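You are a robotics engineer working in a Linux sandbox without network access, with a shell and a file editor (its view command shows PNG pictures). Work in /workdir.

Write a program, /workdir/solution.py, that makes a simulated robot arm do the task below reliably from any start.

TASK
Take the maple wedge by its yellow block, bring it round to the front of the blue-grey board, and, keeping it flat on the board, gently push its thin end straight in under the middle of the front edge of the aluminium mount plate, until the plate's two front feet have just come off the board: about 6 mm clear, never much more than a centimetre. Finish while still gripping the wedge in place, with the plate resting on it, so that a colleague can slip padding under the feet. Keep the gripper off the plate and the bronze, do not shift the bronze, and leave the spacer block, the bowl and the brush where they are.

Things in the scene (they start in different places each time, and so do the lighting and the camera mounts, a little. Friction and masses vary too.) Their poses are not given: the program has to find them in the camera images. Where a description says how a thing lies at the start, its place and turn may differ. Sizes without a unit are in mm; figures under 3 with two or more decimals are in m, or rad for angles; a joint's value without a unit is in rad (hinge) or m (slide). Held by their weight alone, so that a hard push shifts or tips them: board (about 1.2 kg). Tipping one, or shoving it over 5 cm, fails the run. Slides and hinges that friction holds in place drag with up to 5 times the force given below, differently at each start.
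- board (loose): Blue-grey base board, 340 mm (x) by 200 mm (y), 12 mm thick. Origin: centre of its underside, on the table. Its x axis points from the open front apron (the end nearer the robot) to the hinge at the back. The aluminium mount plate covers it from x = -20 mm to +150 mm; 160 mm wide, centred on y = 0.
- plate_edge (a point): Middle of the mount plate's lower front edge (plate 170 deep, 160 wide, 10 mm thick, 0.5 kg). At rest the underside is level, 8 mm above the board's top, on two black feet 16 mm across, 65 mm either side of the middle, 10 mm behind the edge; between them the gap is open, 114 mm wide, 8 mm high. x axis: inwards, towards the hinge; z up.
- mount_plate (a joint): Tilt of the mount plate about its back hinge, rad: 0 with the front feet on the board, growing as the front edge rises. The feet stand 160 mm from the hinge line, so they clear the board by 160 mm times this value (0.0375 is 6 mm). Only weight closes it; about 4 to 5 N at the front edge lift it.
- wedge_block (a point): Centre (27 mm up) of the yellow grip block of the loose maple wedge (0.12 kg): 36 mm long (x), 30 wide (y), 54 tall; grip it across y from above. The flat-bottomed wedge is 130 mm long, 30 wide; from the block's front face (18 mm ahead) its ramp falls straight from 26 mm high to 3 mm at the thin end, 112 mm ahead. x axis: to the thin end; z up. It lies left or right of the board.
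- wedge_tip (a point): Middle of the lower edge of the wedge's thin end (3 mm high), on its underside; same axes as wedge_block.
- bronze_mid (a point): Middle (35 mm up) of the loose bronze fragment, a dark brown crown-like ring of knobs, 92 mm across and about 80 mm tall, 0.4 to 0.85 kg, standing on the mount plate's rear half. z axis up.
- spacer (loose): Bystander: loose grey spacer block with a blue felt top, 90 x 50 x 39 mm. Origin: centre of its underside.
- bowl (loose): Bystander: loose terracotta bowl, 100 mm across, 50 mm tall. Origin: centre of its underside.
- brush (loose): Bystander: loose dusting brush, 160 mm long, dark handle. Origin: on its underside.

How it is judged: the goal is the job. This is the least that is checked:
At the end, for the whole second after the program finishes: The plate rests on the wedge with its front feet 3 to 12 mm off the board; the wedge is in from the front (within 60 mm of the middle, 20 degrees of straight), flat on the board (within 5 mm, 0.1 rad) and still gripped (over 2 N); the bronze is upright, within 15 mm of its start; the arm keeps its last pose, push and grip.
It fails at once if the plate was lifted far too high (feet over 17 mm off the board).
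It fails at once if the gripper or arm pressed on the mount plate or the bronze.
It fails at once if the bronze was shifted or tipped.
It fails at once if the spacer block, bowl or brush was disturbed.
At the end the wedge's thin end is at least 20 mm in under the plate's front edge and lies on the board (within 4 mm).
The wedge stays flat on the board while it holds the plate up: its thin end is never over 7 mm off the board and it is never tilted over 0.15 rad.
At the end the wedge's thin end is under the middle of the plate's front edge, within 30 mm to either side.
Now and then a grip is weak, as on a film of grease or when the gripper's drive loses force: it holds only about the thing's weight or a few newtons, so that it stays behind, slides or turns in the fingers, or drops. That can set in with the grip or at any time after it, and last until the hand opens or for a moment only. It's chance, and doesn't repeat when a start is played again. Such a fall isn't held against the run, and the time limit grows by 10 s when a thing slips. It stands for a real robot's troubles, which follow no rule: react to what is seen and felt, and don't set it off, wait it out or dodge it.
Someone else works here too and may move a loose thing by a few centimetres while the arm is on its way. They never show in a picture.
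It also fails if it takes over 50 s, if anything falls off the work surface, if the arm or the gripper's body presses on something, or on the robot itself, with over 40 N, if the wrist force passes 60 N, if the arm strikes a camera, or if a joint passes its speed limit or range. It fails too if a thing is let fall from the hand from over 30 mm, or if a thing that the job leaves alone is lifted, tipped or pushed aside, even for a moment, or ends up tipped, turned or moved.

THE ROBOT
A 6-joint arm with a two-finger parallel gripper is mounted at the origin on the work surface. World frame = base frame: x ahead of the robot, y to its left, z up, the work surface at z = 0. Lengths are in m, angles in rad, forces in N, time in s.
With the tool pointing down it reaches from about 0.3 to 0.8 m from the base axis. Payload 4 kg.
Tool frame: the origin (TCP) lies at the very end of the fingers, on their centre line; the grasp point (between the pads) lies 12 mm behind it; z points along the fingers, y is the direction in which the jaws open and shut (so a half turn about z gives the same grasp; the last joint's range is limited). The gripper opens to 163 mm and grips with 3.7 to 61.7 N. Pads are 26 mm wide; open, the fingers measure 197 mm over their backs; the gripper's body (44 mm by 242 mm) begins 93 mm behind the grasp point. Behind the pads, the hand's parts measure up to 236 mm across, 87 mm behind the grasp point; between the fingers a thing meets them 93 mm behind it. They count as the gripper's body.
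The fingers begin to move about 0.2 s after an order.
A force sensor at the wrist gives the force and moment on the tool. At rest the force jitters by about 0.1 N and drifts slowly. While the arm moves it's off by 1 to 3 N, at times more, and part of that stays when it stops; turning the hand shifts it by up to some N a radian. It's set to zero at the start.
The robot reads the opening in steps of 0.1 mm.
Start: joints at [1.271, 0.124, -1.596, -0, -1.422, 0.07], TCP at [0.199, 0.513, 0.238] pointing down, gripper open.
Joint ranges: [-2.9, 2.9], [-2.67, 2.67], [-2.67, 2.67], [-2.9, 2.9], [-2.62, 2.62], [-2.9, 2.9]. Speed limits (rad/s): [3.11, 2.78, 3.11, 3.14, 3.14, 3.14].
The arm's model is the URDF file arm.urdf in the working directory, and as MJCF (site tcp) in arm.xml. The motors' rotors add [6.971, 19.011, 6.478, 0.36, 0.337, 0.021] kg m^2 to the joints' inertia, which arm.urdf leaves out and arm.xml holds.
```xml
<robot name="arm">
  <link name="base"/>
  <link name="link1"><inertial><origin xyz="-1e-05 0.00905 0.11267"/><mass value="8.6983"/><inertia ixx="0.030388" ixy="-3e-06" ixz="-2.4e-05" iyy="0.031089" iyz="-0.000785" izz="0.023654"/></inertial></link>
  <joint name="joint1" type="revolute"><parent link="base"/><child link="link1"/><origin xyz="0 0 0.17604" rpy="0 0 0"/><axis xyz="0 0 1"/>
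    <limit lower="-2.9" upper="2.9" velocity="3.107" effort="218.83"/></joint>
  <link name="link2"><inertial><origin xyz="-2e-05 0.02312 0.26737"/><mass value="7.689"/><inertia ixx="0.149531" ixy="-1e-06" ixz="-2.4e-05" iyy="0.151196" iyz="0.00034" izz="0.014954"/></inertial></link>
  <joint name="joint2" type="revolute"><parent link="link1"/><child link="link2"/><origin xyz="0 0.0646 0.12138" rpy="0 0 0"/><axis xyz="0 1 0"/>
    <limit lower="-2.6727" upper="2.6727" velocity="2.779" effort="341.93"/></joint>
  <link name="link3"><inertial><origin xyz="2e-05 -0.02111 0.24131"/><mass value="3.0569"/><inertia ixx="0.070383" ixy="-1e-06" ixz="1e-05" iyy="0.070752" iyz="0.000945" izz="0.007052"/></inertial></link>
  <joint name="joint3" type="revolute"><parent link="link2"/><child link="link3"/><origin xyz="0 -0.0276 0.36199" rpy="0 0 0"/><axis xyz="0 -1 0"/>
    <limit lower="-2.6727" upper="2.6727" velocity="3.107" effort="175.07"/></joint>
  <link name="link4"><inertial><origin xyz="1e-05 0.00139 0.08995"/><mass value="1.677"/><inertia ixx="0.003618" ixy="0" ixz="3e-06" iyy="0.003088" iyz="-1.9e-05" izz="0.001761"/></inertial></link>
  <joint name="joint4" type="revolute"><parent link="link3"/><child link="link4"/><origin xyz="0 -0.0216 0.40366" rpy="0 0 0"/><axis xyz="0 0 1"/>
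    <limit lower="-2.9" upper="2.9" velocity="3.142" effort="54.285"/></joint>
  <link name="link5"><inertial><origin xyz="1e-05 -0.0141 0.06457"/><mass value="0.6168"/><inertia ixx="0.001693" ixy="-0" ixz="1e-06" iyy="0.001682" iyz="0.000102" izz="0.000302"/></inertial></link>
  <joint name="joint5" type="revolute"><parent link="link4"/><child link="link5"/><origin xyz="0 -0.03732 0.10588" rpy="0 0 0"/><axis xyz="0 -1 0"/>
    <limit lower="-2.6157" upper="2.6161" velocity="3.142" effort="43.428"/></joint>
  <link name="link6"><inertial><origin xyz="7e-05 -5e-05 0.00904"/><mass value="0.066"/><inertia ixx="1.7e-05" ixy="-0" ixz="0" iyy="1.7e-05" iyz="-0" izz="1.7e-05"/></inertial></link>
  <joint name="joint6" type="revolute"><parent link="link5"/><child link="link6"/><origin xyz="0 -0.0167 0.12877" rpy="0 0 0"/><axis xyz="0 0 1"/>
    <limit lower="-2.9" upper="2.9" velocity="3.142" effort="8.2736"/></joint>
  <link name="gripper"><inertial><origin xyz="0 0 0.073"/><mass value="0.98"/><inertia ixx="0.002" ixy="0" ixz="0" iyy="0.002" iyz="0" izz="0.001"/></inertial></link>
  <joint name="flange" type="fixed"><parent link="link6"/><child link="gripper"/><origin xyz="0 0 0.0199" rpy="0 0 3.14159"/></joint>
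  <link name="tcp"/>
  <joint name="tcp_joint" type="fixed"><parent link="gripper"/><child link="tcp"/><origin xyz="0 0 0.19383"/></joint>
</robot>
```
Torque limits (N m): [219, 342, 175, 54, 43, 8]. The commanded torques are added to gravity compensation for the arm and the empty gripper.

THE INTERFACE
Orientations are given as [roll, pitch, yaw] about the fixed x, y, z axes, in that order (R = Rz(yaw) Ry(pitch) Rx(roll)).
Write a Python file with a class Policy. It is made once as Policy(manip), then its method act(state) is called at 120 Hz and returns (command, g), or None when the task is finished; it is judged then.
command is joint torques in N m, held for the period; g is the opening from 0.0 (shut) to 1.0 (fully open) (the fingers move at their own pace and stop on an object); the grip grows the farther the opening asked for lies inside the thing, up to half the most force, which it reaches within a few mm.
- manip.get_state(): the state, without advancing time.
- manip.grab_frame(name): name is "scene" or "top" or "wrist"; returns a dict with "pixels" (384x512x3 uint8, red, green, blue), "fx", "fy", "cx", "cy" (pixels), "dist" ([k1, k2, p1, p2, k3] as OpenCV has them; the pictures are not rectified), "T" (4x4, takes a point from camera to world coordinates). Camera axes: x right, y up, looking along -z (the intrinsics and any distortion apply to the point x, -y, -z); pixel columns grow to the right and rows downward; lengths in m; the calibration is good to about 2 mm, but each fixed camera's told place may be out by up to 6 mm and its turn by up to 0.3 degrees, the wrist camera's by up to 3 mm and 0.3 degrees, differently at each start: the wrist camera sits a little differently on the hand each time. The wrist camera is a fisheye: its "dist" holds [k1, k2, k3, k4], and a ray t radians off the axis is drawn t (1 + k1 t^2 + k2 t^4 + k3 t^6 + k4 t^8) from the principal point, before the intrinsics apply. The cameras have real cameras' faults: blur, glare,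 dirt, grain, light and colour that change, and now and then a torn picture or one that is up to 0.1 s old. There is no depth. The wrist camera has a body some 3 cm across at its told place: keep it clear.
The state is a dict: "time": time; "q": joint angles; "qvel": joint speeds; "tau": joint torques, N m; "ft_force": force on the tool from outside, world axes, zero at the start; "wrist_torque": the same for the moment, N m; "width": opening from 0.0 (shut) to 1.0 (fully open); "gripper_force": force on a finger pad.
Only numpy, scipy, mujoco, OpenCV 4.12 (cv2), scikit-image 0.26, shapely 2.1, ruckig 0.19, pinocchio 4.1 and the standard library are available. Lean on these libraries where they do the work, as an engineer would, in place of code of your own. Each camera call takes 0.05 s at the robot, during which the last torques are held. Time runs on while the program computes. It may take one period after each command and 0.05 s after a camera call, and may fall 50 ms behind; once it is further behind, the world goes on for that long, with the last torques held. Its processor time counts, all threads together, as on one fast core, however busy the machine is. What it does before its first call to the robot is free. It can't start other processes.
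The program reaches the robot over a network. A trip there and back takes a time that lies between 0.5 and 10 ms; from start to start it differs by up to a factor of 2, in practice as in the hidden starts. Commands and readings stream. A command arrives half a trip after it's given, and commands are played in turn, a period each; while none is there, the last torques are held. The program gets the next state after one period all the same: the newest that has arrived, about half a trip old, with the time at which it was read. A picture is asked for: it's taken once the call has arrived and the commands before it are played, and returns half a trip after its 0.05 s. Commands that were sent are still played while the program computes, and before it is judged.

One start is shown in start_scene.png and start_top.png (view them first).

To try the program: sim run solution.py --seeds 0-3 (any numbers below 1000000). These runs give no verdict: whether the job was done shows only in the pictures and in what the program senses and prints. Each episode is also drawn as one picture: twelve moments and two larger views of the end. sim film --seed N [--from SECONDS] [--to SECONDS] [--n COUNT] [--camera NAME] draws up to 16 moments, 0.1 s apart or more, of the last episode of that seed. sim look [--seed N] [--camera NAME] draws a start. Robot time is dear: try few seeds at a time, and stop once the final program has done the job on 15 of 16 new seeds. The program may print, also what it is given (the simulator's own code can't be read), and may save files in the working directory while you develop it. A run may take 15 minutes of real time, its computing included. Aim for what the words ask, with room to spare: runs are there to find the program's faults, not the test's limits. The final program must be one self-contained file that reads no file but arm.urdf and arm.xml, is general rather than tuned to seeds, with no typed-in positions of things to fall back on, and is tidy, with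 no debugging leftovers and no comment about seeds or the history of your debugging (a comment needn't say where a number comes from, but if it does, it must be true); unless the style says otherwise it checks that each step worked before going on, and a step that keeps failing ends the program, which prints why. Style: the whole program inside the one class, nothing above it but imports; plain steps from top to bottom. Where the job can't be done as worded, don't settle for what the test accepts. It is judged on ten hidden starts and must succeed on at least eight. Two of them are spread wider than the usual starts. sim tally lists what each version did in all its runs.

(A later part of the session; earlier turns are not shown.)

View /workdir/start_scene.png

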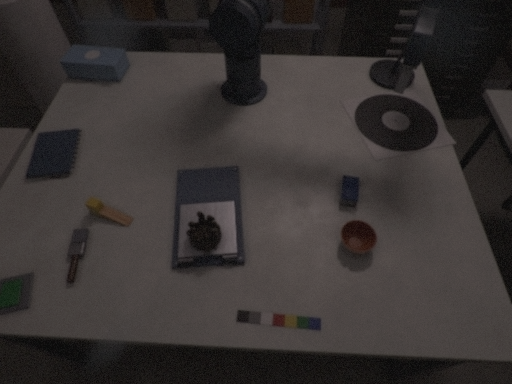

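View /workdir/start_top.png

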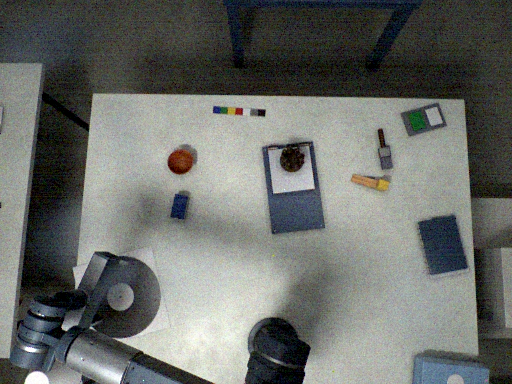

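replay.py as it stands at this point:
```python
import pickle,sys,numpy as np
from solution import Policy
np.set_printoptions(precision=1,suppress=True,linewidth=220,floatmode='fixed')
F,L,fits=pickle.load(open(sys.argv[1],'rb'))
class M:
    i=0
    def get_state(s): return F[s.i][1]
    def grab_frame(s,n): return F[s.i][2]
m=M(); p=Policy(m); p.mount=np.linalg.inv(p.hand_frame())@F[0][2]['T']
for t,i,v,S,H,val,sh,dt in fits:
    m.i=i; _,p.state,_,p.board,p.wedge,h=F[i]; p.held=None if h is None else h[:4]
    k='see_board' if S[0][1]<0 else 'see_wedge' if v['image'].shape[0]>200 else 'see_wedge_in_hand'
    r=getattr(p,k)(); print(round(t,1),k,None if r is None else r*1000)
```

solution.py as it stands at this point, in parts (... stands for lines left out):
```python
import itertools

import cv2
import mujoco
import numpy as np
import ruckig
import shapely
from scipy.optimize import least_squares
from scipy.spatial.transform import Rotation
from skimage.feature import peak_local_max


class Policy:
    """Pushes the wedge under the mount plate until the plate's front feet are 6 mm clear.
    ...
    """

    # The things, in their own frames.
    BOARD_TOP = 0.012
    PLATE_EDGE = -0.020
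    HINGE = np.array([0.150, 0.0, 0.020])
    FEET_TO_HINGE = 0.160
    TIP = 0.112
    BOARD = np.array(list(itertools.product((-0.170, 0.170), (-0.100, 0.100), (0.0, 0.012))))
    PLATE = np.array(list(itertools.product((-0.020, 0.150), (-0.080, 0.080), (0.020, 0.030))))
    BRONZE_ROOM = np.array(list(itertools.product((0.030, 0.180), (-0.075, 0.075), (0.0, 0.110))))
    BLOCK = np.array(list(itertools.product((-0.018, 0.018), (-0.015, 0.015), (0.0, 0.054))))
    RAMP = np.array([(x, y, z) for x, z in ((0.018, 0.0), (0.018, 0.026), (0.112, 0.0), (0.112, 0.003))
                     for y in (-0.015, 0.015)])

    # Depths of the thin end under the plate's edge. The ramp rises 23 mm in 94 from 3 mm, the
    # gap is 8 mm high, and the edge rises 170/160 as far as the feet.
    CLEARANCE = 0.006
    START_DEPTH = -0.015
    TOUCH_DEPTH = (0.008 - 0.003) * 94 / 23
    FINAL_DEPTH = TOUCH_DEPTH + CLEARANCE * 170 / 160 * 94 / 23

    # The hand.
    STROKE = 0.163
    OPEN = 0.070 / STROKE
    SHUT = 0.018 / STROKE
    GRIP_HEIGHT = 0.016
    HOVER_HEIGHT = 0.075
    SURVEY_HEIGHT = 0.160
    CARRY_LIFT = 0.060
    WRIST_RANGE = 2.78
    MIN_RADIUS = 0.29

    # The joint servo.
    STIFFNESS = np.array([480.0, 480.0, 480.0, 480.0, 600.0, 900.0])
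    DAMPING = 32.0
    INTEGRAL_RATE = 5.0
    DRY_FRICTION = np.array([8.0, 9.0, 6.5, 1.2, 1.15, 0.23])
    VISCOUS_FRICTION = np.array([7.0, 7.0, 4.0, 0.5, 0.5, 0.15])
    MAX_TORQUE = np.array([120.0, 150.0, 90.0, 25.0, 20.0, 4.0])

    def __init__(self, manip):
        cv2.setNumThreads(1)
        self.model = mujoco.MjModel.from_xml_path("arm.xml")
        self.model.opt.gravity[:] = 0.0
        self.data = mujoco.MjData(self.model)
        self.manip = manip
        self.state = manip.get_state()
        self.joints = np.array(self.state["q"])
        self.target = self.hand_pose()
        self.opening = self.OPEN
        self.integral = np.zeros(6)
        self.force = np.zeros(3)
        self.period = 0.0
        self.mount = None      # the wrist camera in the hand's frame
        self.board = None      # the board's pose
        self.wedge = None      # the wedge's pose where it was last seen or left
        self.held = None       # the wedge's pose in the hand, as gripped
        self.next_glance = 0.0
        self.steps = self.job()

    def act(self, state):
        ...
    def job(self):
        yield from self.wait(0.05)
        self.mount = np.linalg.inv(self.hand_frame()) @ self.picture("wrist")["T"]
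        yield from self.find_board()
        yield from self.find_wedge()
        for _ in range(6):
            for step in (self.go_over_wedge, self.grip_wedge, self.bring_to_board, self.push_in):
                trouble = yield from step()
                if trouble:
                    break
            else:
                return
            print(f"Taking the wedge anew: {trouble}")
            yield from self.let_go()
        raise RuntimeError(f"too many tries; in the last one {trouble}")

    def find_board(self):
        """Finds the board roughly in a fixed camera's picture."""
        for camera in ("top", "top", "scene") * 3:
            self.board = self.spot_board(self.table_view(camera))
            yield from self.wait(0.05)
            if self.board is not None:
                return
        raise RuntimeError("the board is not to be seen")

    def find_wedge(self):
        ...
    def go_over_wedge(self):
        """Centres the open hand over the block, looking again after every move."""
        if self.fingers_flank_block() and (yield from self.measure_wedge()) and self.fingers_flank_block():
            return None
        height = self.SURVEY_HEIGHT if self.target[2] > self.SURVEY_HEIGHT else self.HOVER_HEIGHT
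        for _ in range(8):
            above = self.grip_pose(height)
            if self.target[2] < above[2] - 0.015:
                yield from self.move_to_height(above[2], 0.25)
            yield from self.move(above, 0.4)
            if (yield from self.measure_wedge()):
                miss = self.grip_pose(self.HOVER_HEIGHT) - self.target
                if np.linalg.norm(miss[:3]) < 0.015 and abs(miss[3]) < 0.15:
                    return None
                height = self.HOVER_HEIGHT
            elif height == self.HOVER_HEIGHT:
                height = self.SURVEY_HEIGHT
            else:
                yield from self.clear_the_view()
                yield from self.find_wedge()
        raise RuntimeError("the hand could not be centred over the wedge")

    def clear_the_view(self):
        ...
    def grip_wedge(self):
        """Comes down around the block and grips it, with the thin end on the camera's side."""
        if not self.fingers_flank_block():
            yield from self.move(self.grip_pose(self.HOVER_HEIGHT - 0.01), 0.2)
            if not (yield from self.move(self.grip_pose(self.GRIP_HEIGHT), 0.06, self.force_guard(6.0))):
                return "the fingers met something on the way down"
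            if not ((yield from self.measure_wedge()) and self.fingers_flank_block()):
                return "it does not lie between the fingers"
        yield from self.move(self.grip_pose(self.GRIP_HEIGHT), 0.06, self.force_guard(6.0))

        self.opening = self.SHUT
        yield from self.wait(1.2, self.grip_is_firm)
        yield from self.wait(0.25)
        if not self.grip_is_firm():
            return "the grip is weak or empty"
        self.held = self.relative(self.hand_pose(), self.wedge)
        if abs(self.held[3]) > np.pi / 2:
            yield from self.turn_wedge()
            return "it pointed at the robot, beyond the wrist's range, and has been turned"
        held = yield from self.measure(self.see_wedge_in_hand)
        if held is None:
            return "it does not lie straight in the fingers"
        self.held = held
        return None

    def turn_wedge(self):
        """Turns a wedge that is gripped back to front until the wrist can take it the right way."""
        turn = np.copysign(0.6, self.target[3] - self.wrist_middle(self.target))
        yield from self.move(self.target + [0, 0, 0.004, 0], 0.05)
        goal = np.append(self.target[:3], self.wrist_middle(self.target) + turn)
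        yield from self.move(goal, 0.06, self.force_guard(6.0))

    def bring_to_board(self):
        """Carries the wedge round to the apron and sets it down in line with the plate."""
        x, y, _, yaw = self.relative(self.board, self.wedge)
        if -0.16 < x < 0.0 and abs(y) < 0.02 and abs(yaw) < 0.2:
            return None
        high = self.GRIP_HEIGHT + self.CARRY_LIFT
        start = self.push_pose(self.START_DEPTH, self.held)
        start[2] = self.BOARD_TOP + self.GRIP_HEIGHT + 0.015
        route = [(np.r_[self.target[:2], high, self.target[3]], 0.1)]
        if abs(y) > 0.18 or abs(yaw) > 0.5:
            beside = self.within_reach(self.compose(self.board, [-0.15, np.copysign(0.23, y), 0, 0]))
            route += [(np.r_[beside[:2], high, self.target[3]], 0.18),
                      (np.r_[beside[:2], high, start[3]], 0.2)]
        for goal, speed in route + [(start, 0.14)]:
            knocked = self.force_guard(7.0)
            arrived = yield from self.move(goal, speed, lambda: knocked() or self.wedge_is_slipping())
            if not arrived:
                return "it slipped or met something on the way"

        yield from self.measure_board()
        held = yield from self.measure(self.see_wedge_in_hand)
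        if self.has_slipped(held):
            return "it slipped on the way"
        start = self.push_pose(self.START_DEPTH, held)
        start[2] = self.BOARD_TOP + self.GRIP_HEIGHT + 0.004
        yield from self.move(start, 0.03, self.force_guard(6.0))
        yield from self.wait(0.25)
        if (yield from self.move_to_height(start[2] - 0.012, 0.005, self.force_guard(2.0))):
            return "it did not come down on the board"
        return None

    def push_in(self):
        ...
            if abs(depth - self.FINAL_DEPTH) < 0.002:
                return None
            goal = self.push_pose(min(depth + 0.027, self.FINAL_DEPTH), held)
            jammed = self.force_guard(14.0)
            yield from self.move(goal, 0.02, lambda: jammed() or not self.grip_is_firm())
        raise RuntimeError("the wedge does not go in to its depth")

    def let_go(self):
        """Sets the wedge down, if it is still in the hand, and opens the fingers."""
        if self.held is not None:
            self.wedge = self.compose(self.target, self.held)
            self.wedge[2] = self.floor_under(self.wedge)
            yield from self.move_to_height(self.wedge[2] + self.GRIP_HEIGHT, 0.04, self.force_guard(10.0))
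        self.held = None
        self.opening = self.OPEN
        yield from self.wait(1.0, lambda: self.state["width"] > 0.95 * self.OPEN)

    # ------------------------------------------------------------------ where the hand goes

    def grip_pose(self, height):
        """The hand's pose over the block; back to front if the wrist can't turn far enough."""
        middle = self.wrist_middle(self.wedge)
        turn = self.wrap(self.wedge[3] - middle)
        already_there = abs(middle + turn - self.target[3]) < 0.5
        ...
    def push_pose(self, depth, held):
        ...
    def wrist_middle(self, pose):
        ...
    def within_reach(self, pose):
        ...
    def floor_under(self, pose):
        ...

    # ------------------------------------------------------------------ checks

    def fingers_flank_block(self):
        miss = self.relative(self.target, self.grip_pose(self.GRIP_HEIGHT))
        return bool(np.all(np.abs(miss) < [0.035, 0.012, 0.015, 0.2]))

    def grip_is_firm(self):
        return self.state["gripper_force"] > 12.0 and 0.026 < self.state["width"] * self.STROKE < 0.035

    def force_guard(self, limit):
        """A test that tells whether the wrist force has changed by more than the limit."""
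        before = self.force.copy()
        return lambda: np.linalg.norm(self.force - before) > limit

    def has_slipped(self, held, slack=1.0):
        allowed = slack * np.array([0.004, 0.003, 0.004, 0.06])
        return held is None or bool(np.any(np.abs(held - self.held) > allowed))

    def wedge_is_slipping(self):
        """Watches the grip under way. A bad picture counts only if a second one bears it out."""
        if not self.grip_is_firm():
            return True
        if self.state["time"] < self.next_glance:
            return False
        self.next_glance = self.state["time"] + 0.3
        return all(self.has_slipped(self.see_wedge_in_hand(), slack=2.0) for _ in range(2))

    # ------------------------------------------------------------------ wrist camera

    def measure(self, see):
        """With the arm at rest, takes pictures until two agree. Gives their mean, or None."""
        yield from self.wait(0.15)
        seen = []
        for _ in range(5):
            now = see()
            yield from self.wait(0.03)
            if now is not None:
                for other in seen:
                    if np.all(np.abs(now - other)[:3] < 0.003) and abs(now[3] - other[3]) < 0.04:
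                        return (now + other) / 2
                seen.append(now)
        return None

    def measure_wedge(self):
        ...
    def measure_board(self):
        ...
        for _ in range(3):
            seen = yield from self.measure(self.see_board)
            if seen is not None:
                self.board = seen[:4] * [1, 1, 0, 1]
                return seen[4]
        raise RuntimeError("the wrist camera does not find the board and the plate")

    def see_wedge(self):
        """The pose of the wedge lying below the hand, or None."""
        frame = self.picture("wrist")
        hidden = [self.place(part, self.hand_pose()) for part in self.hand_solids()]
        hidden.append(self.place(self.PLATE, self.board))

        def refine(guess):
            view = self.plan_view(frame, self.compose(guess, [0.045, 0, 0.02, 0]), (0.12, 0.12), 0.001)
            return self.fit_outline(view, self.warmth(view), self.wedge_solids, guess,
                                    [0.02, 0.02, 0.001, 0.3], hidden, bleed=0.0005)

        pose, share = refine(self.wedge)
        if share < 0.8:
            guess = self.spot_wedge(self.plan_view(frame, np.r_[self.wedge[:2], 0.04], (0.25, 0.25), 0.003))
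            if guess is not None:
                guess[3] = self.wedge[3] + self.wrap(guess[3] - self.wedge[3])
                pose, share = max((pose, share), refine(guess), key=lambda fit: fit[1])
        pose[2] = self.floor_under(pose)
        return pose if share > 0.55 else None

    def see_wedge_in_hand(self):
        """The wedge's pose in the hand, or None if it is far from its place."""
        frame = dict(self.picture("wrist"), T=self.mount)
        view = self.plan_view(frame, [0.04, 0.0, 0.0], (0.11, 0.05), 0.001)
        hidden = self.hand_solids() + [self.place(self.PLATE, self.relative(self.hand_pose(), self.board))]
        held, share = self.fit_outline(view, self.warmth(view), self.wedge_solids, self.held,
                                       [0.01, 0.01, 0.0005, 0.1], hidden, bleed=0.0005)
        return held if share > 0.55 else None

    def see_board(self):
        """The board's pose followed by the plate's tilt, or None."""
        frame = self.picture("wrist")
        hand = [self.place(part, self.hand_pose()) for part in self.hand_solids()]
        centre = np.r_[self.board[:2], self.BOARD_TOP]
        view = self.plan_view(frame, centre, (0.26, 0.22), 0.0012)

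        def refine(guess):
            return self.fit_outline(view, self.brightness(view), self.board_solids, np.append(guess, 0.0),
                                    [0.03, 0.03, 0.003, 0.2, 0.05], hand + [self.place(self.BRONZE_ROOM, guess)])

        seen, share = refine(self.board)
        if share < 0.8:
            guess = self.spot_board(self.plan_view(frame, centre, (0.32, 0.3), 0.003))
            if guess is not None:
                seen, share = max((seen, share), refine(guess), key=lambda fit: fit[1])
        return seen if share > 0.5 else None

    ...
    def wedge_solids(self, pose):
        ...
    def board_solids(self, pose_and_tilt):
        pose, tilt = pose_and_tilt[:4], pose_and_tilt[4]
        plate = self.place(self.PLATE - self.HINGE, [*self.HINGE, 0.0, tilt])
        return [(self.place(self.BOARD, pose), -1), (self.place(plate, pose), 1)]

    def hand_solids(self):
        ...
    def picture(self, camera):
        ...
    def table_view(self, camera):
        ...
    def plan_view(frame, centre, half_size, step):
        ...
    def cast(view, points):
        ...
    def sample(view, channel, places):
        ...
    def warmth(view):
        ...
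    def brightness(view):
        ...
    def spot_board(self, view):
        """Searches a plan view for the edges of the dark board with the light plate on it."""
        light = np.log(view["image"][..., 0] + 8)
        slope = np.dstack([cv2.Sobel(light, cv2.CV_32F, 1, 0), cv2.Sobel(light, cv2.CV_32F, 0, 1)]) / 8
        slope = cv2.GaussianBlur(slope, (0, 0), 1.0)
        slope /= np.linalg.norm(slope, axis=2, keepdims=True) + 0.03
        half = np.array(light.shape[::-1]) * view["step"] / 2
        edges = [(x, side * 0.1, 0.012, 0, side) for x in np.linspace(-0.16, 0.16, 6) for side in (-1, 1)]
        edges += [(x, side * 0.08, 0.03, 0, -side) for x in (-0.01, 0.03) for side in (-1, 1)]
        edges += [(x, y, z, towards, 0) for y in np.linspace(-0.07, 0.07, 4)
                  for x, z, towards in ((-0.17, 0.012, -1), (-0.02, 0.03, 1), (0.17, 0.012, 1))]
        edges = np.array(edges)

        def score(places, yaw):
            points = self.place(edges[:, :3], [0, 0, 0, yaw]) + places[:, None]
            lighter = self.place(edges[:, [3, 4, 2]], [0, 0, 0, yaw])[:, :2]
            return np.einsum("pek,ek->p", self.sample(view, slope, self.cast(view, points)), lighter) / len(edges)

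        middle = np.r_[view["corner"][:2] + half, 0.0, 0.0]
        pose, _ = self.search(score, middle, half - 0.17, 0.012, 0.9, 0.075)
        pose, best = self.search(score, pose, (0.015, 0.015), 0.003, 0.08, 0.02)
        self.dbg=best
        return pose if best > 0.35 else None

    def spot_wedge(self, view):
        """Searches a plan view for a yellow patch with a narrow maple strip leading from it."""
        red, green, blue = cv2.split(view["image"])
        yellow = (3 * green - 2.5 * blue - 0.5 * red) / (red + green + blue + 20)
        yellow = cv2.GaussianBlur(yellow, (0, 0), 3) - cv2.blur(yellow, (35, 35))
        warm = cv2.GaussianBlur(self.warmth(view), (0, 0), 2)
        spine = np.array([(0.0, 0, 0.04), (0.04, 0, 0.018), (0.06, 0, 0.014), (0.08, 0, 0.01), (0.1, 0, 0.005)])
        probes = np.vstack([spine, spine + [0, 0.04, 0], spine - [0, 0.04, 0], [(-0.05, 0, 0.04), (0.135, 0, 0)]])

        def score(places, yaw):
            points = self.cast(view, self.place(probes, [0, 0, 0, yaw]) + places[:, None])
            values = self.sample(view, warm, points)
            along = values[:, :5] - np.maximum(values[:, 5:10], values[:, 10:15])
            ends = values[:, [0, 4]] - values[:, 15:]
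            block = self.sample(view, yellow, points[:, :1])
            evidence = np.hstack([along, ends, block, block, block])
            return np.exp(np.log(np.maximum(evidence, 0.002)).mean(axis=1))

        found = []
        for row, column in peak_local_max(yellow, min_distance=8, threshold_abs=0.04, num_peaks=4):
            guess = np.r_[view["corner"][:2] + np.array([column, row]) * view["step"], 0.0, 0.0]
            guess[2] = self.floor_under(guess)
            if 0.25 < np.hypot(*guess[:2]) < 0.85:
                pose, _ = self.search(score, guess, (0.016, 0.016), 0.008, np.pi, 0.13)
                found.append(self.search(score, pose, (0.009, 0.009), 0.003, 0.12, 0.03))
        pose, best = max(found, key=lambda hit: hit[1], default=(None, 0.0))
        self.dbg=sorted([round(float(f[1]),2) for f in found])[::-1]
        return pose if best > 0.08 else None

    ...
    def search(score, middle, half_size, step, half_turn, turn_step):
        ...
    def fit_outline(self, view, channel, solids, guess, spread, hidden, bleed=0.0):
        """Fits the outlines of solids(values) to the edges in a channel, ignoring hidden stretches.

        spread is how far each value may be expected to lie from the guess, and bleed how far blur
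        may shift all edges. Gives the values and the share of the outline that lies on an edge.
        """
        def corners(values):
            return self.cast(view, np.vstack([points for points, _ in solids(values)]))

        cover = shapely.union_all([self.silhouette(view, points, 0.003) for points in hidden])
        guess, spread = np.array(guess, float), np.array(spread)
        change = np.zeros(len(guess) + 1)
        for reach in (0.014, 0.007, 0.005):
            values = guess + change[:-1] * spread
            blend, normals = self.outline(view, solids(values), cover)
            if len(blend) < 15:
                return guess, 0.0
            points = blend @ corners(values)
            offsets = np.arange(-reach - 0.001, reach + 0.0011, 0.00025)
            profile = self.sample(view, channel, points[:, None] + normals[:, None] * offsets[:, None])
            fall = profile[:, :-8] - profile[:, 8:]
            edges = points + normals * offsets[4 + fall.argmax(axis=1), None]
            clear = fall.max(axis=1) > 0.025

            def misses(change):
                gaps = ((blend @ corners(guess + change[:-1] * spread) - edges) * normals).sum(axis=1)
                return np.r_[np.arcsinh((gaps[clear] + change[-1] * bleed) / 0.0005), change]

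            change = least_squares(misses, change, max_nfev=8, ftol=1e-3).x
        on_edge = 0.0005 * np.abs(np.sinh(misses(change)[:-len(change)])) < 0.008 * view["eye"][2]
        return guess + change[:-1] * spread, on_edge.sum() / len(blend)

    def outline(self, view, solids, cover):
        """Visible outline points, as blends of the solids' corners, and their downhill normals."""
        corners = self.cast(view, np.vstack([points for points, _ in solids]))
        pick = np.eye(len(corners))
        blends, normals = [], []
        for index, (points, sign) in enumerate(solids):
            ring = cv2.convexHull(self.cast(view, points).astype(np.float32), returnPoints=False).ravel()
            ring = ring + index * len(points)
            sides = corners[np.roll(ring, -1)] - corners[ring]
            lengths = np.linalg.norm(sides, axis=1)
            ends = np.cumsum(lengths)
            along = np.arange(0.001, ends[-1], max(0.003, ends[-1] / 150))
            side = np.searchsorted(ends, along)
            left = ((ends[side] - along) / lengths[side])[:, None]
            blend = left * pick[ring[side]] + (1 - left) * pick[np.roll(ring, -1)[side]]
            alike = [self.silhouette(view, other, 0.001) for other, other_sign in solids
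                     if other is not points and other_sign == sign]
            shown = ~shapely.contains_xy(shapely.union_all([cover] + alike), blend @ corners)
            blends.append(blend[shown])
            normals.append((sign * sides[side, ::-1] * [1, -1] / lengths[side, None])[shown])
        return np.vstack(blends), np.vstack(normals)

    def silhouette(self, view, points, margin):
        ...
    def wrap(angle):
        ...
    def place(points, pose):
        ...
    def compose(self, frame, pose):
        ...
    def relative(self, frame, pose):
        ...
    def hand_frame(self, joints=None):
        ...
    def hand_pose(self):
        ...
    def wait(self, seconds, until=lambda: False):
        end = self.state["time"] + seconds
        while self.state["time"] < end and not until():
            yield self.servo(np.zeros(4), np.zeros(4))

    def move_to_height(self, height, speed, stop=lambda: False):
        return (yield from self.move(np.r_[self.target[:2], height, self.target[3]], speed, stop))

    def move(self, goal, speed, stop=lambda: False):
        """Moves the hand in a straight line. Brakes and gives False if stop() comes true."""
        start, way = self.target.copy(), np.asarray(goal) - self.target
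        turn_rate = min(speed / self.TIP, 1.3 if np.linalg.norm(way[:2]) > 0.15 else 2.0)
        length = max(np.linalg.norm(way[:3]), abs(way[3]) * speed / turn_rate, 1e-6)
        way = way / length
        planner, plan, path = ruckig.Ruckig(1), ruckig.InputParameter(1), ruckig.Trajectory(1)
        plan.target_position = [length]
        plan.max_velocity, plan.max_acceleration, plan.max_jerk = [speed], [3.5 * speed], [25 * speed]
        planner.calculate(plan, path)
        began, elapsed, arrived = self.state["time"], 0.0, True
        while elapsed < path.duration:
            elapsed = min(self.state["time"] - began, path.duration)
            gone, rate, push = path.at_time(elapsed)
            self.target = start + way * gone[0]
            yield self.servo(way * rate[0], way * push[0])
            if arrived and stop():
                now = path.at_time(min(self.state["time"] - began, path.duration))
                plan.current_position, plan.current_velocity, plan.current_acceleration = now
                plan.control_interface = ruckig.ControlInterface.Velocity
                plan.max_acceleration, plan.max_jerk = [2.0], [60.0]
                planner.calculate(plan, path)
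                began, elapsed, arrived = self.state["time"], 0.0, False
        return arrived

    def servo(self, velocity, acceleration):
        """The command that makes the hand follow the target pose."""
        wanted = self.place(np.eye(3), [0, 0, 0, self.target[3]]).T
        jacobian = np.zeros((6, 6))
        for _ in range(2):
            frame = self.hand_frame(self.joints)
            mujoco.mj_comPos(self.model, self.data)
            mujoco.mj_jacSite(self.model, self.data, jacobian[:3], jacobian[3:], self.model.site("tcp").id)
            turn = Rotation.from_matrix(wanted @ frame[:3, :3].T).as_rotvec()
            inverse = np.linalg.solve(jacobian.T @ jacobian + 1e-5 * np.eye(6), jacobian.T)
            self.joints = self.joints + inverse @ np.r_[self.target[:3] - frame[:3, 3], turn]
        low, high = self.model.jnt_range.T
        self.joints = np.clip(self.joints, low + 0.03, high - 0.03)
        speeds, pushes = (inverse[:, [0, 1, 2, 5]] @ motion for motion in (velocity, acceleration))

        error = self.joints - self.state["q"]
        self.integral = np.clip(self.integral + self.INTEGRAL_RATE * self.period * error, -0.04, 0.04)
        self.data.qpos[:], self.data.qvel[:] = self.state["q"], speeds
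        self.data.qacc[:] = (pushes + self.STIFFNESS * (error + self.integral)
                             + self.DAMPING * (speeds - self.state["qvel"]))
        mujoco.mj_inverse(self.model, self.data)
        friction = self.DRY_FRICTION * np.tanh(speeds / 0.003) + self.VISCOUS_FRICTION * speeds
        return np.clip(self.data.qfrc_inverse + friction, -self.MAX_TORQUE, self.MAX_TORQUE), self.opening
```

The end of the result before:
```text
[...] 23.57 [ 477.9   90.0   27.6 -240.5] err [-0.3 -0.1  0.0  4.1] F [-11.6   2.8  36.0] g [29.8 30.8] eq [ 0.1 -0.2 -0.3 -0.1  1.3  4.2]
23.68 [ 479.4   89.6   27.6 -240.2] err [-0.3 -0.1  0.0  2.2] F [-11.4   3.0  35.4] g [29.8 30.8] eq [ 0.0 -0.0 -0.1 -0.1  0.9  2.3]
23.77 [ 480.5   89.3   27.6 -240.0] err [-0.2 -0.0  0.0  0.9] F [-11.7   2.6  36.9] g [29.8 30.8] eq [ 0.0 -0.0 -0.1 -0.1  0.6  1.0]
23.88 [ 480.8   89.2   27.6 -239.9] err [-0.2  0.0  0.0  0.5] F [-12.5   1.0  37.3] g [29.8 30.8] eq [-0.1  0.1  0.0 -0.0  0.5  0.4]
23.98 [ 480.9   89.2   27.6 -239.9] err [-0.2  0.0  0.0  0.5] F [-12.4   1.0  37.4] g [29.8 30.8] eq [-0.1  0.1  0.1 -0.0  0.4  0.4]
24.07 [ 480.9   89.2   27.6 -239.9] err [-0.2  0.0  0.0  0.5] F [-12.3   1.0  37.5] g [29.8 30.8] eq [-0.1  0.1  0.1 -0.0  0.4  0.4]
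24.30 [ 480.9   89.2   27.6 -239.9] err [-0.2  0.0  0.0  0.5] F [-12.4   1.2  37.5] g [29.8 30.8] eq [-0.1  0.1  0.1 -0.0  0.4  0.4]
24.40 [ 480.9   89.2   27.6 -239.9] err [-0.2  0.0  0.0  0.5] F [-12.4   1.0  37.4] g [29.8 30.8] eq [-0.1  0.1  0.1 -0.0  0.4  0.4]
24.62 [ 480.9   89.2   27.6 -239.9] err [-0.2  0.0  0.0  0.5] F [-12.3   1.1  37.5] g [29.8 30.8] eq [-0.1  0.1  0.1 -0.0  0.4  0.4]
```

```bash
cd /workdir; python - <<'E'
s=open('solution.py').read()
def rep(a,b,n=1):
    global s
    assert s.count(a)>=1,a
    s=s.replace(a,b)
def between(a,b,new):
    global s
    i=s.index(a); j=s.index(b,i); s=s[:i]+new+s[j:]
rep("    INTEGRAL_RATE = 5.0\n","    LEARNING_RATE = 5.0\n")
rep("        self.integral = np.zeros(6)\n","        self.lag = np.zeros(6)\n")
between("        error = self.joints","        mujoco.mj_inverse",'''        # The lag stands for the friction that the nominal values miss; it is learnt while moving.
        error, sense = self.joints - self.state["q"], np.tanh(speeds / 0.002)
        self.lag = np.clip(self.lag + self.LEARNING_RATE * self.period * error * sense, -0.02, 0.02)
        self.data.qpos[:], self.data.qvel[:] = self.state["q"], speeds
        self.data.qacc[:] = (pushes + self.STIFFNESS * (error + self.lag * sense)
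                             + self.DAMPING * (speeds - self.state["qvel"]))
''')
rep("np.tanh(speeds / 0.003)","sense")
rep('''    def move(self, goal, speed, stop=lambda: False):
        """Moves the hand in a straight line. Brakes and gives False if stop() comes true."""
''','''    def move(self, goal, speed, stop=lambda: False, bearing=None):
        """Moves the hand in a straight line. Brakes and gives False if stop() comes true.

        With a bearing, the height yields a little to keep the upward wrist force at that value.
        """
''')
rep('''        began, elapsed, arrived = self.state["time"], 0.0, True
''','''        began, elapsed, arrived, rise = self.state["time"], 0.0, True, 0.0
''')
rep('''            self.target = start + way * gone[0]
''','''            if bearing is not None:
                rise = np.clip(rise + 0.00025 * (self.force[2] - bearing) * self.period, -0.001, 0.001)
            self.target = start + way * gone[0] + [0, 0, rise, 0]
''')
between("        start[2] = self.BOARD_TOP + self.GRIP_HEIGHT + 0.004","    def let_go",'''        start[2] = self.BOARD_TOP + self.GRIP_HEIGHT + 0.002
        yield from self.move(start, 0.03, self.force_guard(4.0))
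        yield from self.wait(0.25)
        self.unloaded = self.force + [0.0, 0.0, self.WEDGE_WEIGHT]
        if (yield from self.move_to_height(start[2] - 0.008, 0.003, lambda: self.force[2] > self.unloaded[2])):
            return "it did not come down on the board"
        return None

    def push_in(self):
        """Slides the wedge in. One unbroken stroke is best: a restart under load can drag the board."""
        level = yield from self.measure_board()
        origin = self.board
        for speed in (0.02, 0.04, 0.05, 0.05, None):
            held = yield from self.measure(self.see_wedge_in_hand)
            if self.has_slipped(held) or not self.grip_is_firm():
                return "it slipped during the push"
            depth = self.depth(held)
            print("DBG", self.state["time"], np.round(np.r_[depth, held, self.target[2], self.board]*1000,1).tolist())
            if abs(depth - self.FINAL_DEPTH) < 0.004:
                return None
            jammed = self.force_guard(14.0)
            yield from self.move(self.push_pose(self.FINAL_DEPTH + 0.001, held), speed,
                                 lambda: jammed() or not self.grip_is_firm() or self.board_is_sliding(),
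                                 bearing=self.unloaded[2] + 0.5)
            tilt = yield from self.measure_board()
            print("DBG rise", round((tilt-level)*160,1), "F", np.round(self.force-self.unloaded,1))
        raise RuntimeError("the wedge does not go in to its depth")

''')
rep("    TIP = 0.112\n","    TIP = 0.112\n    WEDGE_WEIGHT = 1.2\n")
rep("        self.next_glance = 0.0\n","        self.unloaded = None   # the wrist force when the hand neither bears the wedge nor presses on it\n        self.next_glance = 0.0\n")
rep('''        self.opening = self.SHUT
''','''        self.opening = self.SHUT
        yield from self.wait(0.15)
        self.unloaded = self.force.copy()
''')
rep('''    def grip_is_firm(self):''','''    def depth(self, held):
        """How far the thin end is in under the plate's edge."""
        wedge = self.relative(self.board, self.compose(self.hand_pose(), held))
        return self.compose(wedge, [self.TIP, 0, 0, 0])[0] - self.PLATE_EDGE

    def grip_is_firm(self):''')
between("    def wedge_is_slipping","    # ------------------------------------------------------------------ wrist",'''    def wedge_is_slipping(self):
        return not self.grip_is_firm() or self.glance(lambda: self.has_slipped(self.see_wedge_in_hand(), 1.5))

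    def board_is_sliding(self):
        def shifted():
            seen = self.see_board(search=False)
            return seen is not None and np.linalg.norm(seen[:2] - self.board[:2]) > 0.004

        return self.glance(shifted)

    def glance(self, looks_wrong):
        """Takes a look now and then under way. A bad picture counts only if a second bears it out."""
        if self.state["time"] < self.next_glance:
            return False
        self.next_glance = self.state["time"] + 0.25
        return looks_wrong() and looks_wrong()

''')
rep("def see_board(self):","def see_board(self, search=True):")
rep('''        if share < 0.8:
            guess = self.spot_board''','''        if search and share < 0.8:
            guess = self.spot_board''')
open('solution.py','w').write(s)
E
cat > push.py <<'E'
import pickle,sys,cv2,numpy as np
out=[]
for f in sys.argv[1:]:
    F,L,fits=pickle.load(open(f,'rb')); L=L[L[:,0]>L[-1,0]-8]
    im=np.full((300,600,3),255,np.uint8); t=(L[:,0]-L[0,0])*75
    for k in range(-4,16,2): cv2.line(im,(0,230-k*15),(600,230-k*15),(200,200,200) if k else (0,0,0)); cv2.putText(im,str(k),(0,230-k*15),0,.35,(0,0,0))
    fx=-(L[:,9]*np.cos(L[:,4])+L[:,10]*np.sin(L[:,4]))
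    for y,c in((fx,(0,0,255)),(L[:,11],(255,0,0)),((L[:,7]-.028)*1e4,(0,160,0)),(np.linalg.norm(L[:,5:7]-L[-1,5:7],axis=1)*200,(0,0,0))):
        cv2.polylines(im,[np.c_[t,230-y*15].astype(np.int32)],False,c)
    cv2.putText(im,f,(380,12),0,.45,(0,0,0)); out.append(im)
while len(out)%3: out.append(out[0]*0)
cv2.imwrite('m2.png',np.vstack([np.hstack(out[k:k+3]) for k in range(0,len(out),3)]))
E
cat solution.py wrap.py > dev.py; sim run dev.py --seeds 2-5 | tee o.txt; python push.py $(grep -o 'd/run.*pkl' o.txt)
```

View /workdir/m2.png

```text
seed 2: ran (22.46 s, 0.25 s of it while the program computed)
  peaks (forces smoothed over 0.04 s; joint_speed as a share of its limit): {'wrist_N': 6.02, 'joint_speed': 0.57}; upsets: ['wedge was moved 19 mm at 2.6 s']
  printed:
    DBG 16.8833 [-15.2, 1.2, -0.4, -19.4, -0.2, 27.9, 560.2, 69.1, -0.0, -244.5]
    DBG rise 6.4 F [-3.1  1.4  0.2]
    DBG 21.15 [50.5, 1.9, -0.2, -17.6, -5.5, 28.0, 558.4, 69.7, -0.0, -244.8]
    log d/run_88540751.pkl t 21.1
seed 3: ran (24.14 s, 0.27 s of it while the program computed)
  peaks (forces smoothed over 0.04 s; joint_speed as a share of its limit): {'wrist_N': 5.84, 'joint_speed': 0.57}; upsets: ['wedge was moved 25 mm at 2.9 s']
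  printed:
    DBG 18.575 [-15.1, 1.0, -1.0, -17.4, 9.5, 27.9, 549.6, 30.6, -0.0, 52.1]
    DBG rise 6.8 F [-3.7 -0.5  1.3]
    DBG 22.8333 [49.4, 0.8, -0.5, -16.6, -2.5, 28.0, 547.5, 30.4, -0.0, 49.7]
    log d/run_88541445.pkl t 22.8
seed 4: ran (21.06 s, 0.29 s of it while the program computed)
  peaks (forces smoothed over 0.04 s; joint_speed as a share of its limit): {'wrist_N': 5.69, 'joint_speed': 0.58}
  printed:
    DBG 15.4167 [-14.5, 1.0, 0.2, -19.1, 1.0, 27.8, 584.8, -77.6, -0.0, -248.3]
    DBG rise 5.2 F [-3.8  0.2  1. ]
    DBG 19.6667 [50.0, 1.9, -0.8, -17.2, 26.0, 28.0, 583.2, -77.5, -0.0, -250.7]
    log d/run_88538908.pkl t 19.7
seed 5: ran (22.47 s, 0.12 s of it while the program computed)
  peaks (forces smoothed over 0.04 s; joint_speed as a share of its limit): {'wrist_N': 6.09, 'joint_speed': 0.58}
  printed:
    DBG 16.8917 [-15.5, 0.5, -1.6, -19.4, 10.6, 27.8, 548.3, -8.1, -0.0, -131.0]
    DBG rise 6.2 F [-4.1  0.2  1.7]
    DBG 21.1667 [49.2, 0.3, -1.5, -17.5, 9.5, 28.0, 546.2, -7.6, -0.0, -130.2]
    log d/run_88540051.pkl t 21.2
seed 2 drawn, picture: /workdir/pics/film_7_2.png
seed 3 drawn, picture: /workdir/pics/film_7_3.png
seed 4 drawn, picture: /workdir/pics/film_7_4.png
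seed 5 drawn, picture: /workdir/pics/film_7_5.png
4 run
```

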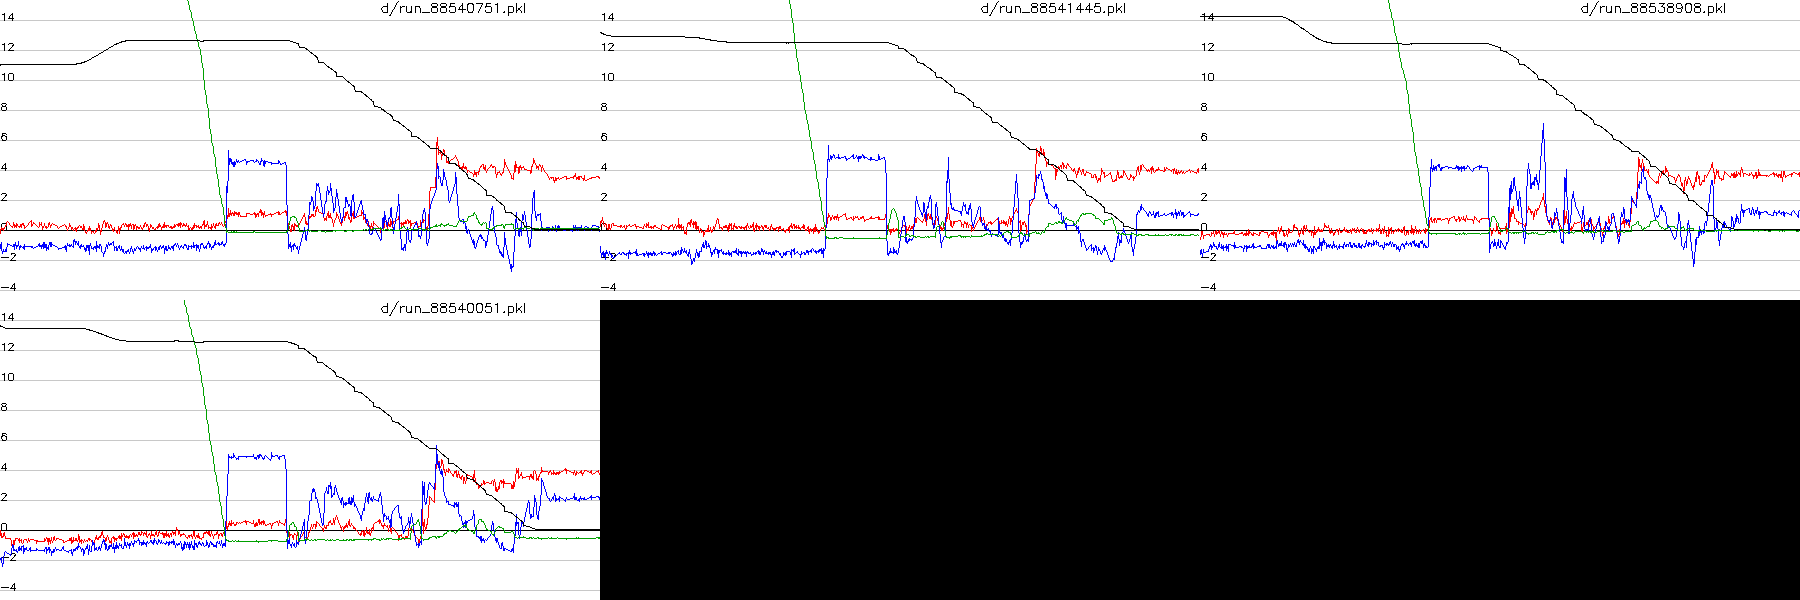

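```bash
cd /workdir; python - <<'E'
s=open('solution.py').read()
def rep(a,b,n=1):
    global s
    assert s.count(a)>=1,a
    s=s.replace(a,b)
def between(a,b,new):
    global s
    i=s.index(a); j=s.index(b,i); s=s[:i]+new+s[j:]
rep("        self.dbg=best\n","")
rep("        self.dbg=sorted([round(float(f[1]),2) for f in found])[::-1]\n","")
rep("HOVER_HEIGHT = 0.075","HOVER_HEIGHT = 0.072")
rep("OPEN = 0.070 / STROKE","OPEN = 0.058 / STROKE")
rep("[0.035, 0.012, 0.015, 0.2]","[0.04, 0.009, 0.015, 0.2]")
rep("from scipy.optimize","from scipy.linalg import eigvalsh\nfrom scipy.optimize")
between("        for _ in range(6):","    def find_board",'''        trouble = None
        for _ in range(6):
            if trouble:
                print(f"Taking the wedge anew: {trouble}")
                yield from self.let_go()
            yield from self.go_over_wedge()
            trouble = yield from self.grip_wedge()
            if not trouble and not self.wedge_is_in_line():
                trouble = (yield from self.carry_to_board()) or (yield from self.set_on_board())
            if not trouble:
                trouble = yield from self.push_in()
            if not trouble:
                return
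        raise RuntimeError(f"too many tries at the wedge; in the last one {trouble}")

''')
rep('''self.fingers_flank_block():
            return None
        height''','''self.fingers_flank_block():
            return
        height''')
rep('''abs(miss[3]) < 0.15:
                    return None''','''abs(miss[3]) < 0.15:
                    return''')
between("            yield from self.move(self.grip_pose(self.HOVER_HEIGHT - 0.01)","            if not ((yield from self.measure_wedge()",'''            yield from self.move(self.grip_pose(self.HOVER_HEIGHT), 0.2)
            for height, speed in ((0.050, 0.025), (self.GRIP_HEIGHT, 0.07)):
                if not (yield from self.move(self.grip_pose(height), speed, self.force_guard(5.0))):
                    return "the fingers met something on the way down"
''')
between("    def bring_to_board","    # ------------------------------------------------------------------ where",'''    def carry_to_board(self):
        """Lifts the wedge over the bystanders, turns it beside the apron and brings it over the board."""
        _, y, _, yaw = self.relative(self.board, self.wedge)
        high = self.GRIP_HEIGHT + self.CARRY_LIFT
        over_apron = self.push_pose(self.START_DEPTH, self.held)
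        over_apron[2] = self.GRIP_HEIGHT + self.ARRIVAL_LIFT
        route = [(np.r_[self.target[:2], high, self.target[3]], 0.1)]
        if abs(y) > 0.18 or abs(yaw) > 0.5:
            beside = self.within_reach(self.compose(self.board, [-0.15, np.copysign(0.2, y), 0, 0]))
            middle = self.wrist_middle(beside)
            route += [(np.r_[beside[:2], high, np.clip(self.target[3], middle - 2.4, middle + 2.4)], 0.18),
                      (np.r_[beside[:2], high, over_apron[3]], 0.2)]
        for goal, speed in route + [(over_apron, 0.14)]:
            knocked = self.force_guard(7.0)
            if not (yield from self.move(goal, speed, lambda: knocked() or self.carry_goes_wrong())):
                return "it slipped or met something on the way"
        return None

    def set_on_board(self):
        """Lines the wedge up in front of the plate and lowers it until the board takes its weight."""
        yield from self.measure_board()
        held = yield from self.measure(self.see_wedge_in_hand)
        if self.has_slipped(held):
            return "it slipped on the way"
        yield from self.move(self.push_pose(self.START_DEPTH, held), 0.1)
        flat = self.BOARD_TOP + self.GRIP_HEIGHT
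        knocked = self.force_guard(4.0)
        if not (yield from self.move_to_height(flat + 0.002, 0.022, lambda: knocked() or self.carry_goes_wrong())):
            return "it slipped or met the board too early"
        yield from self.wait(0.25)
        self.unloaded = self.force[2] + self.WEDGE_WEIGHT
        yield from self.move_to_height(flat - 0.004, 0.003, lambda: self.force[2] > self.unloaded)
        if abs(self.hand_pose()[2] - flat) > 0.0013:
            return "it did not come to lie flat on the board"
        return None

    def push_in(self):
        """Slides the wedge in, if possible in one stroke: starting anew under load can drag the board."""
        tilt = yield from self.measure_board()
        first_place = self.board[:2]
        for stroke in itertools.count():
            held = yield from self.measure(self.see_wedge_in_hand)
            if self.has_slipped(held) or not self.grip_is_firm():
                return "it slipped during the push"
            depth = self.depth(held)
            if depth < self.TOUCH_DEPTH:
                self.level = tilt
            if abs(depth - self.FINAL_DEPTH) < 0.005:
                break
            if np.linalg.norm(self.board[:2] - first_place) > 0.009:
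                raise RuntimeError("the board gives way before the wedge")
            if stroke == 4:
                raise RuntimeError("the wedge does not go in to its depth")
            jammed = self.force_guard(16.0)
            yield from self.move(self.push_pose(self.FINAL_DEPTH, held), 0.02,
                                 lambda: jammed() or self.push_goes_wrong(), bearing=self.unloaded + 0.5)
            tilt = yield from self.measure_board()
        clearance = (tilt - self.level) * self.FEET_TO_HINGE
        if not 0.003 < clearance < 0.011:
            raise RuntimeError(f"the wedge is in, but the feet look {clearance * 1000:.1f} mm clear")
        print(f"Done: the wedge is {depth * 1000:.0f} mm in and the feet look {clearance * 1000:.1f} mm clear")
        return None

    def let_go(self):
        """Sets the wedge down, if it is still in the hand, and opens the fingers."""
        if self.held is not None:
            self.wedge = self.compose(self.target, self.held)
            x, y, _, yaw = self.relative(self.board, self.wedge)
            if 0.075 < abs(y) < 0.13 and not self.hand_is_empty():
                # On the board's edge it could topple.
                clear = self.compose(self.board, [x, np.copysign(0.14, y), 0.0, yaw])
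                yield from self.move(np.r_[clear[:2], self.target[2:]], 0.08, self.force_guard(7.0))
                self.wedge = self.compose(self.target, self.held)
            self.wedge[2] = self.floor_under(self.wedge)
            landed = self.force_guard(8.0)
            for lift, speed in ((0.035, 0.06), (0.0005, 0.015)):
                height = self.wedge[2] + self.GRIP_HEIGHT + lift
                if height < self.target[2] and not (landed() or self.hand_is_empty()):
                    yield from self.move_to_height(height, speed, lambda: landed() or self.hand_is_empty())
        self.held = None
        self.opening = self.OPEN
        yield from self.wait(1.0, lambda: self.state["width"] > 0.95 * self.OPEN)

''')
rep("    CARRY_LIFT = 0.060\n","    CARRY_LIFT = 0.060     # clears the bowl\n    ARRIVAL_LIFT = 0.038   # clears the plate\n")
rep("self.unloaded = self.force.copy()","self.unloaded = self.force[2]")
rep("# the wrist force when the hand neither bears the wedge nor presses on it\n","# the upward wrist force when the hand neither bears nor presses the wedge\n        self.level = 0.0       # the tilt that the plate seems to have on its feet\n")
rep('''    def depth(self''','''    def wedge_is_in_line(self):
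        x, y, _, yaw = self.relative(self.board, self.wedge)
        return -0.16 < x < 0.0 and abs(y) < 0.012 and abs(yaw) < 0.12

    def depth(self''')
rep('''    def grip_is_firm(self):''','''    def hand_is_empty(self):
        return self.state["width"] * self.STROKE < 0.026

    def grip_is_firm(self):''')
between("    def wedge_is_slipping","    def glance",'''    def carry_goes_wrong(self):
        def looks_wrong(frame):
            return self.has_slipped(self.see_wedge_in_hand(frame), slack=1.5)

        return not self.grip_is_firm() or self.glance(looks_wrong)

    def push_goes_wrong(self):
        def looks_wrong(frame):
            board = self.see_board(frame, search=False)
            dragged = board is not None and np.linalg.norm(board[:2] - self.board[:2]) > 0.004
            return dragged or self.has_slipped(self.see_wedge_in_hand(frame), slack=1.5)

        return not self.grip_is_firm() or self.glance(looks_wrong)

''')
rep("return looks_wrong() and looks_wrong()",'return all(looks_wrong(self.picture("wrist")) for _ in range(2))')
rep("now = see()",'now = see(self.picture("wrist"))')
rep("def see_wedge(self):","def see_wedge(self, frame):")
rep("def see_wedge_in_hand(self):","def see_wedge_in_hand(self, frame):")
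rep("def see_board(self, search","def see_board(self, frame, search")
rep('''        frame = self.picture("wrist")\n''','')
rep('''        frame = dict(self.picture("wrist"), T=self.mount)
        view = self.plan_view(frame, ''','''        view = self.plan_view(dict(frame, T=self.mount), ''')
rep('''        pose, share = refine(self.wedge)
        if share < 0.8:
            guess = self.spot_wedge(self.plan_view(frame, np.r_[self.wedge[:2], 0.04], (0.25, 0.25), 0.003))
            if guess is not None:
                guess[3] = self.wedge[3] + self.wrap(guess[3] - self.wedge[3])
                pose, share = max((pose, share), refine(guess), key=lambda fit: fit[1])
        pose[2] = self.floor_under(pose)
''','''        pose, share = refine(self.wedge)
        if share < 0.75:
            guesses = [self.compose(self.wedge, [along, 0, 0, 0]) for along in (-0.036, -0.018, 0.018)]
            guesses.append(self.spot_wedge(self.plan_view(frame, [*self.wedge[:2], 0.04], (0.25, 0.25), 0.003)))
            fits = [refine(guess) for guess in guesses if guess is not None]
            pose, share = max([(pose, share)] + fits, key=lambda fit: fit[1])
        pose[2:] = self.floor_under(pose), self.wedge[3] + self.wrap(pose[3] - self.wedge[3])
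''')
rep("share > 0.55","share > 0.5")
rep("plate = self.place(self.PLATE - self.HINGE,","plate = self.place(self.PLATE_TOP - self.HINGE,")
rep("    BRONZE_ROOM =","    PLATE_TOP = PLATE[1::2]\n    BRONZE_ROOM =")
rep("ring + index * len(points)","ring + sum(len(earlier) for earlier, _ in solids[:index])")
rep("clear = fall.max(axis=1) > 0.025","clear = fall.max(axis=1) > max(0.025, 0.25 * np.median(fall.max(axis=1)))")
between("        on_edge = ","    def outline",'''        gaps = ((blend @ corners(guess + change[:-1] * spread) - edges) * normals).sum(axis=1) + change[-1] * bleed
        matched = normals[clear & (np.abs(gaps) < 0.008 * view["eye"][2])]
        share = eigvalsh(matched.T @ matched, normals.T @ normals + 0.5 * np.eye(2))[0]
        return guess + change[:-1] * spread, share

''')
rep('''            def misses(change):
                gaps = ((blend @ corners(guess + change[:-1] * spread) - edges) * normals).sum(axis=1)
                return np.r_[np.arcsinh((gaps[clear] + change[-1] * bleed) / 0.0005), change]

            change = least_squares(misses, change, max_nfev=8, ftol=1e-3).x
        gaps = ((blend @ corners(guess + change[:-1] * spread) - edges) * normals).sum(axis=1) + change[-1] * bleed
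        matched = normals[clear & (np.abs(gaps) <''','''            def gaps(change):
                drawn = blend @ corners(guess + change[:-1] * spread)
                return ((drawn - edges) * normals).sum(axis=1) + change[-1] * bleed

            change = least_squares(lambda trial: np.r_[np.arcsinh(gaps(trial)[clear] / 0.0005), trial],
                                   change, max_nfev=8, ftol=1e-3).x
        matched = normals[clear & (np.abs(gaps(change)) <''')
rep('''may shift all edges. Gives the values and the share of the outline that lies on an edge.''','''may shift all edges. Gives the values and the share of the outline that lies on an edge,
        taken in the direction in which that share is least.''')
rep("np.linalg.norm(way[:2]) > 0.15","np.linalg.norm(way[:2]) > 0.08")
rep('''        plan.max_velocity, plan.max_acceleration, plan.max_jerk = [speed], [3.5 * speed], [25 * speed]
''','''        acceleration = max(3.5 * speed, 0.15)
        plan.max_velocity, plan.max_acceleration, plan.max_jerk = [speed], [acceleration], [8 * acceleration]
''')
open('solution.py','w').write(s)
E
cat > replay.py <<'E'
import pickle,sys,numpy as np,collections
from solution import Policy
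np.set_printoptions(precision=1,suppress=True,linewidth=220,floatmode='fixed')
class M:
    i=0
    def get_state(s): return F[s.i][1]
class P(Policy):
    def fit_outline(s,*a,**k):
        r=Policy.fit_outline(s,*a,**k); s.sh=max(s.sh,r[1]); return r
for f in sys.argv[1:]:
    F,L,fits=pickle.load(open(f,'rb')); R=collections.defaultdict(list); D=[];B=[]; done=set()
    m=M(); p=P(m); p.mount=np.linalg.inv(p.hand_frame())@F[0][2]['T']
    for t,i,v,S,H,val,sh,dt in fits:
        if i in done: continue
        done.add(i)
        _,p.state,_,p.board,p.wedge,h=F[i]; p.held=None if h is None else h[:4]; p.sh=0
        k='see_board' if S[0][1]<0 else 'see_wedge' if v['image'].shape[0]>200 else 'see_wedge_in_hand'
        r=getattr(p,k)(F[i][2]); R[k].append(p.sh)
        if k=='see_wedge_in_hand' and r is not None: D.append(r-p.held); last=i
        if k=='see_board' and r is not None: B.append(r)
    print(f,{k:(round(float(min(v)),2),round(float(np.median(v)),2)) for k,v in R.items()},'maxdev',np.abs(D).max(0)*1000,'board',(B[0]-B[-1])*1000 if B else '')
    _,p.state,_,p.board,p.wedge,h=F[last]; o=[]
    for dx in(.008,.015,.022,.03):
        p.held=h[:4]+[dx,0,0,0]; o.append(p.has_slipped(p.see_wedge_in_hand(F[last][2])))
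    if not all(o): print('  MISSED',o)
E
python replay.py d/run*pkl
```

```text
d/run_88241603.pkl {'see_wedge': (0.93, 0.95), 'see_wedge_in_hand': (0.92, 0.93), 'see_board': (0.88, 0.91)} maxdev [ 5.9  2.7  1.8 28.5] board [ -0.4  -0.1  -0.5   1.3 -25.0]
d/run_88421356.pkl {'see_wedge': (0.98, 0.98), 'see_wedge_in_hand': (0.83, 0.97), 'see_board': (0.82, 0.87)} maxdev [ 2.3  1.5  1.7 12.5] board [ -6.8   1.4   0.0  -1.8 -33.6]
d/run_88538908.pkl {'see_wedge': (0.98, 0.98), 'see_wedge_in_hand': (0.51, 0.97), 'see_board': (0.83, 0.91)} maxdev [ 2.4  1.2  2.0 22.7] board [ -0.8   0.5  -0.2   1.4 -35.5]
  MISSED [True, True, True, False]
d/run_88540051.pkl {'see_wedge': (0.97, 0.98), 'see_wedge_in_hand': (0.51, 0.98), 'see_board': (0.88, 0.92)} maxdev [ 1.0  1.5  1.8 17.3] board [ -0.4  -0.2  -0.4  -1.0 -38.2]
d/run_88540751.pkl {'see_wedge': (0.98, 0.98), 'see_wedge_in_hand': (0.63, 0.98), 'see_board': (0.82, 0.87)} maxdev [ 1.4  2.0  1.8 13.6] board [ -0.6  -0.1  -0.1  -0.6 -38.9]
d/run_88541445.pkl {'see_wedge': (0.89, 0.92), 'see_wedge_in_hand': (0.61, 0.98), 'see_board': (0.88, 0.91)} maxdev [ 1.1  1.2  1.2 14.7] board [ -0.3  -0.0   1.0   3.1 -47.7]
```

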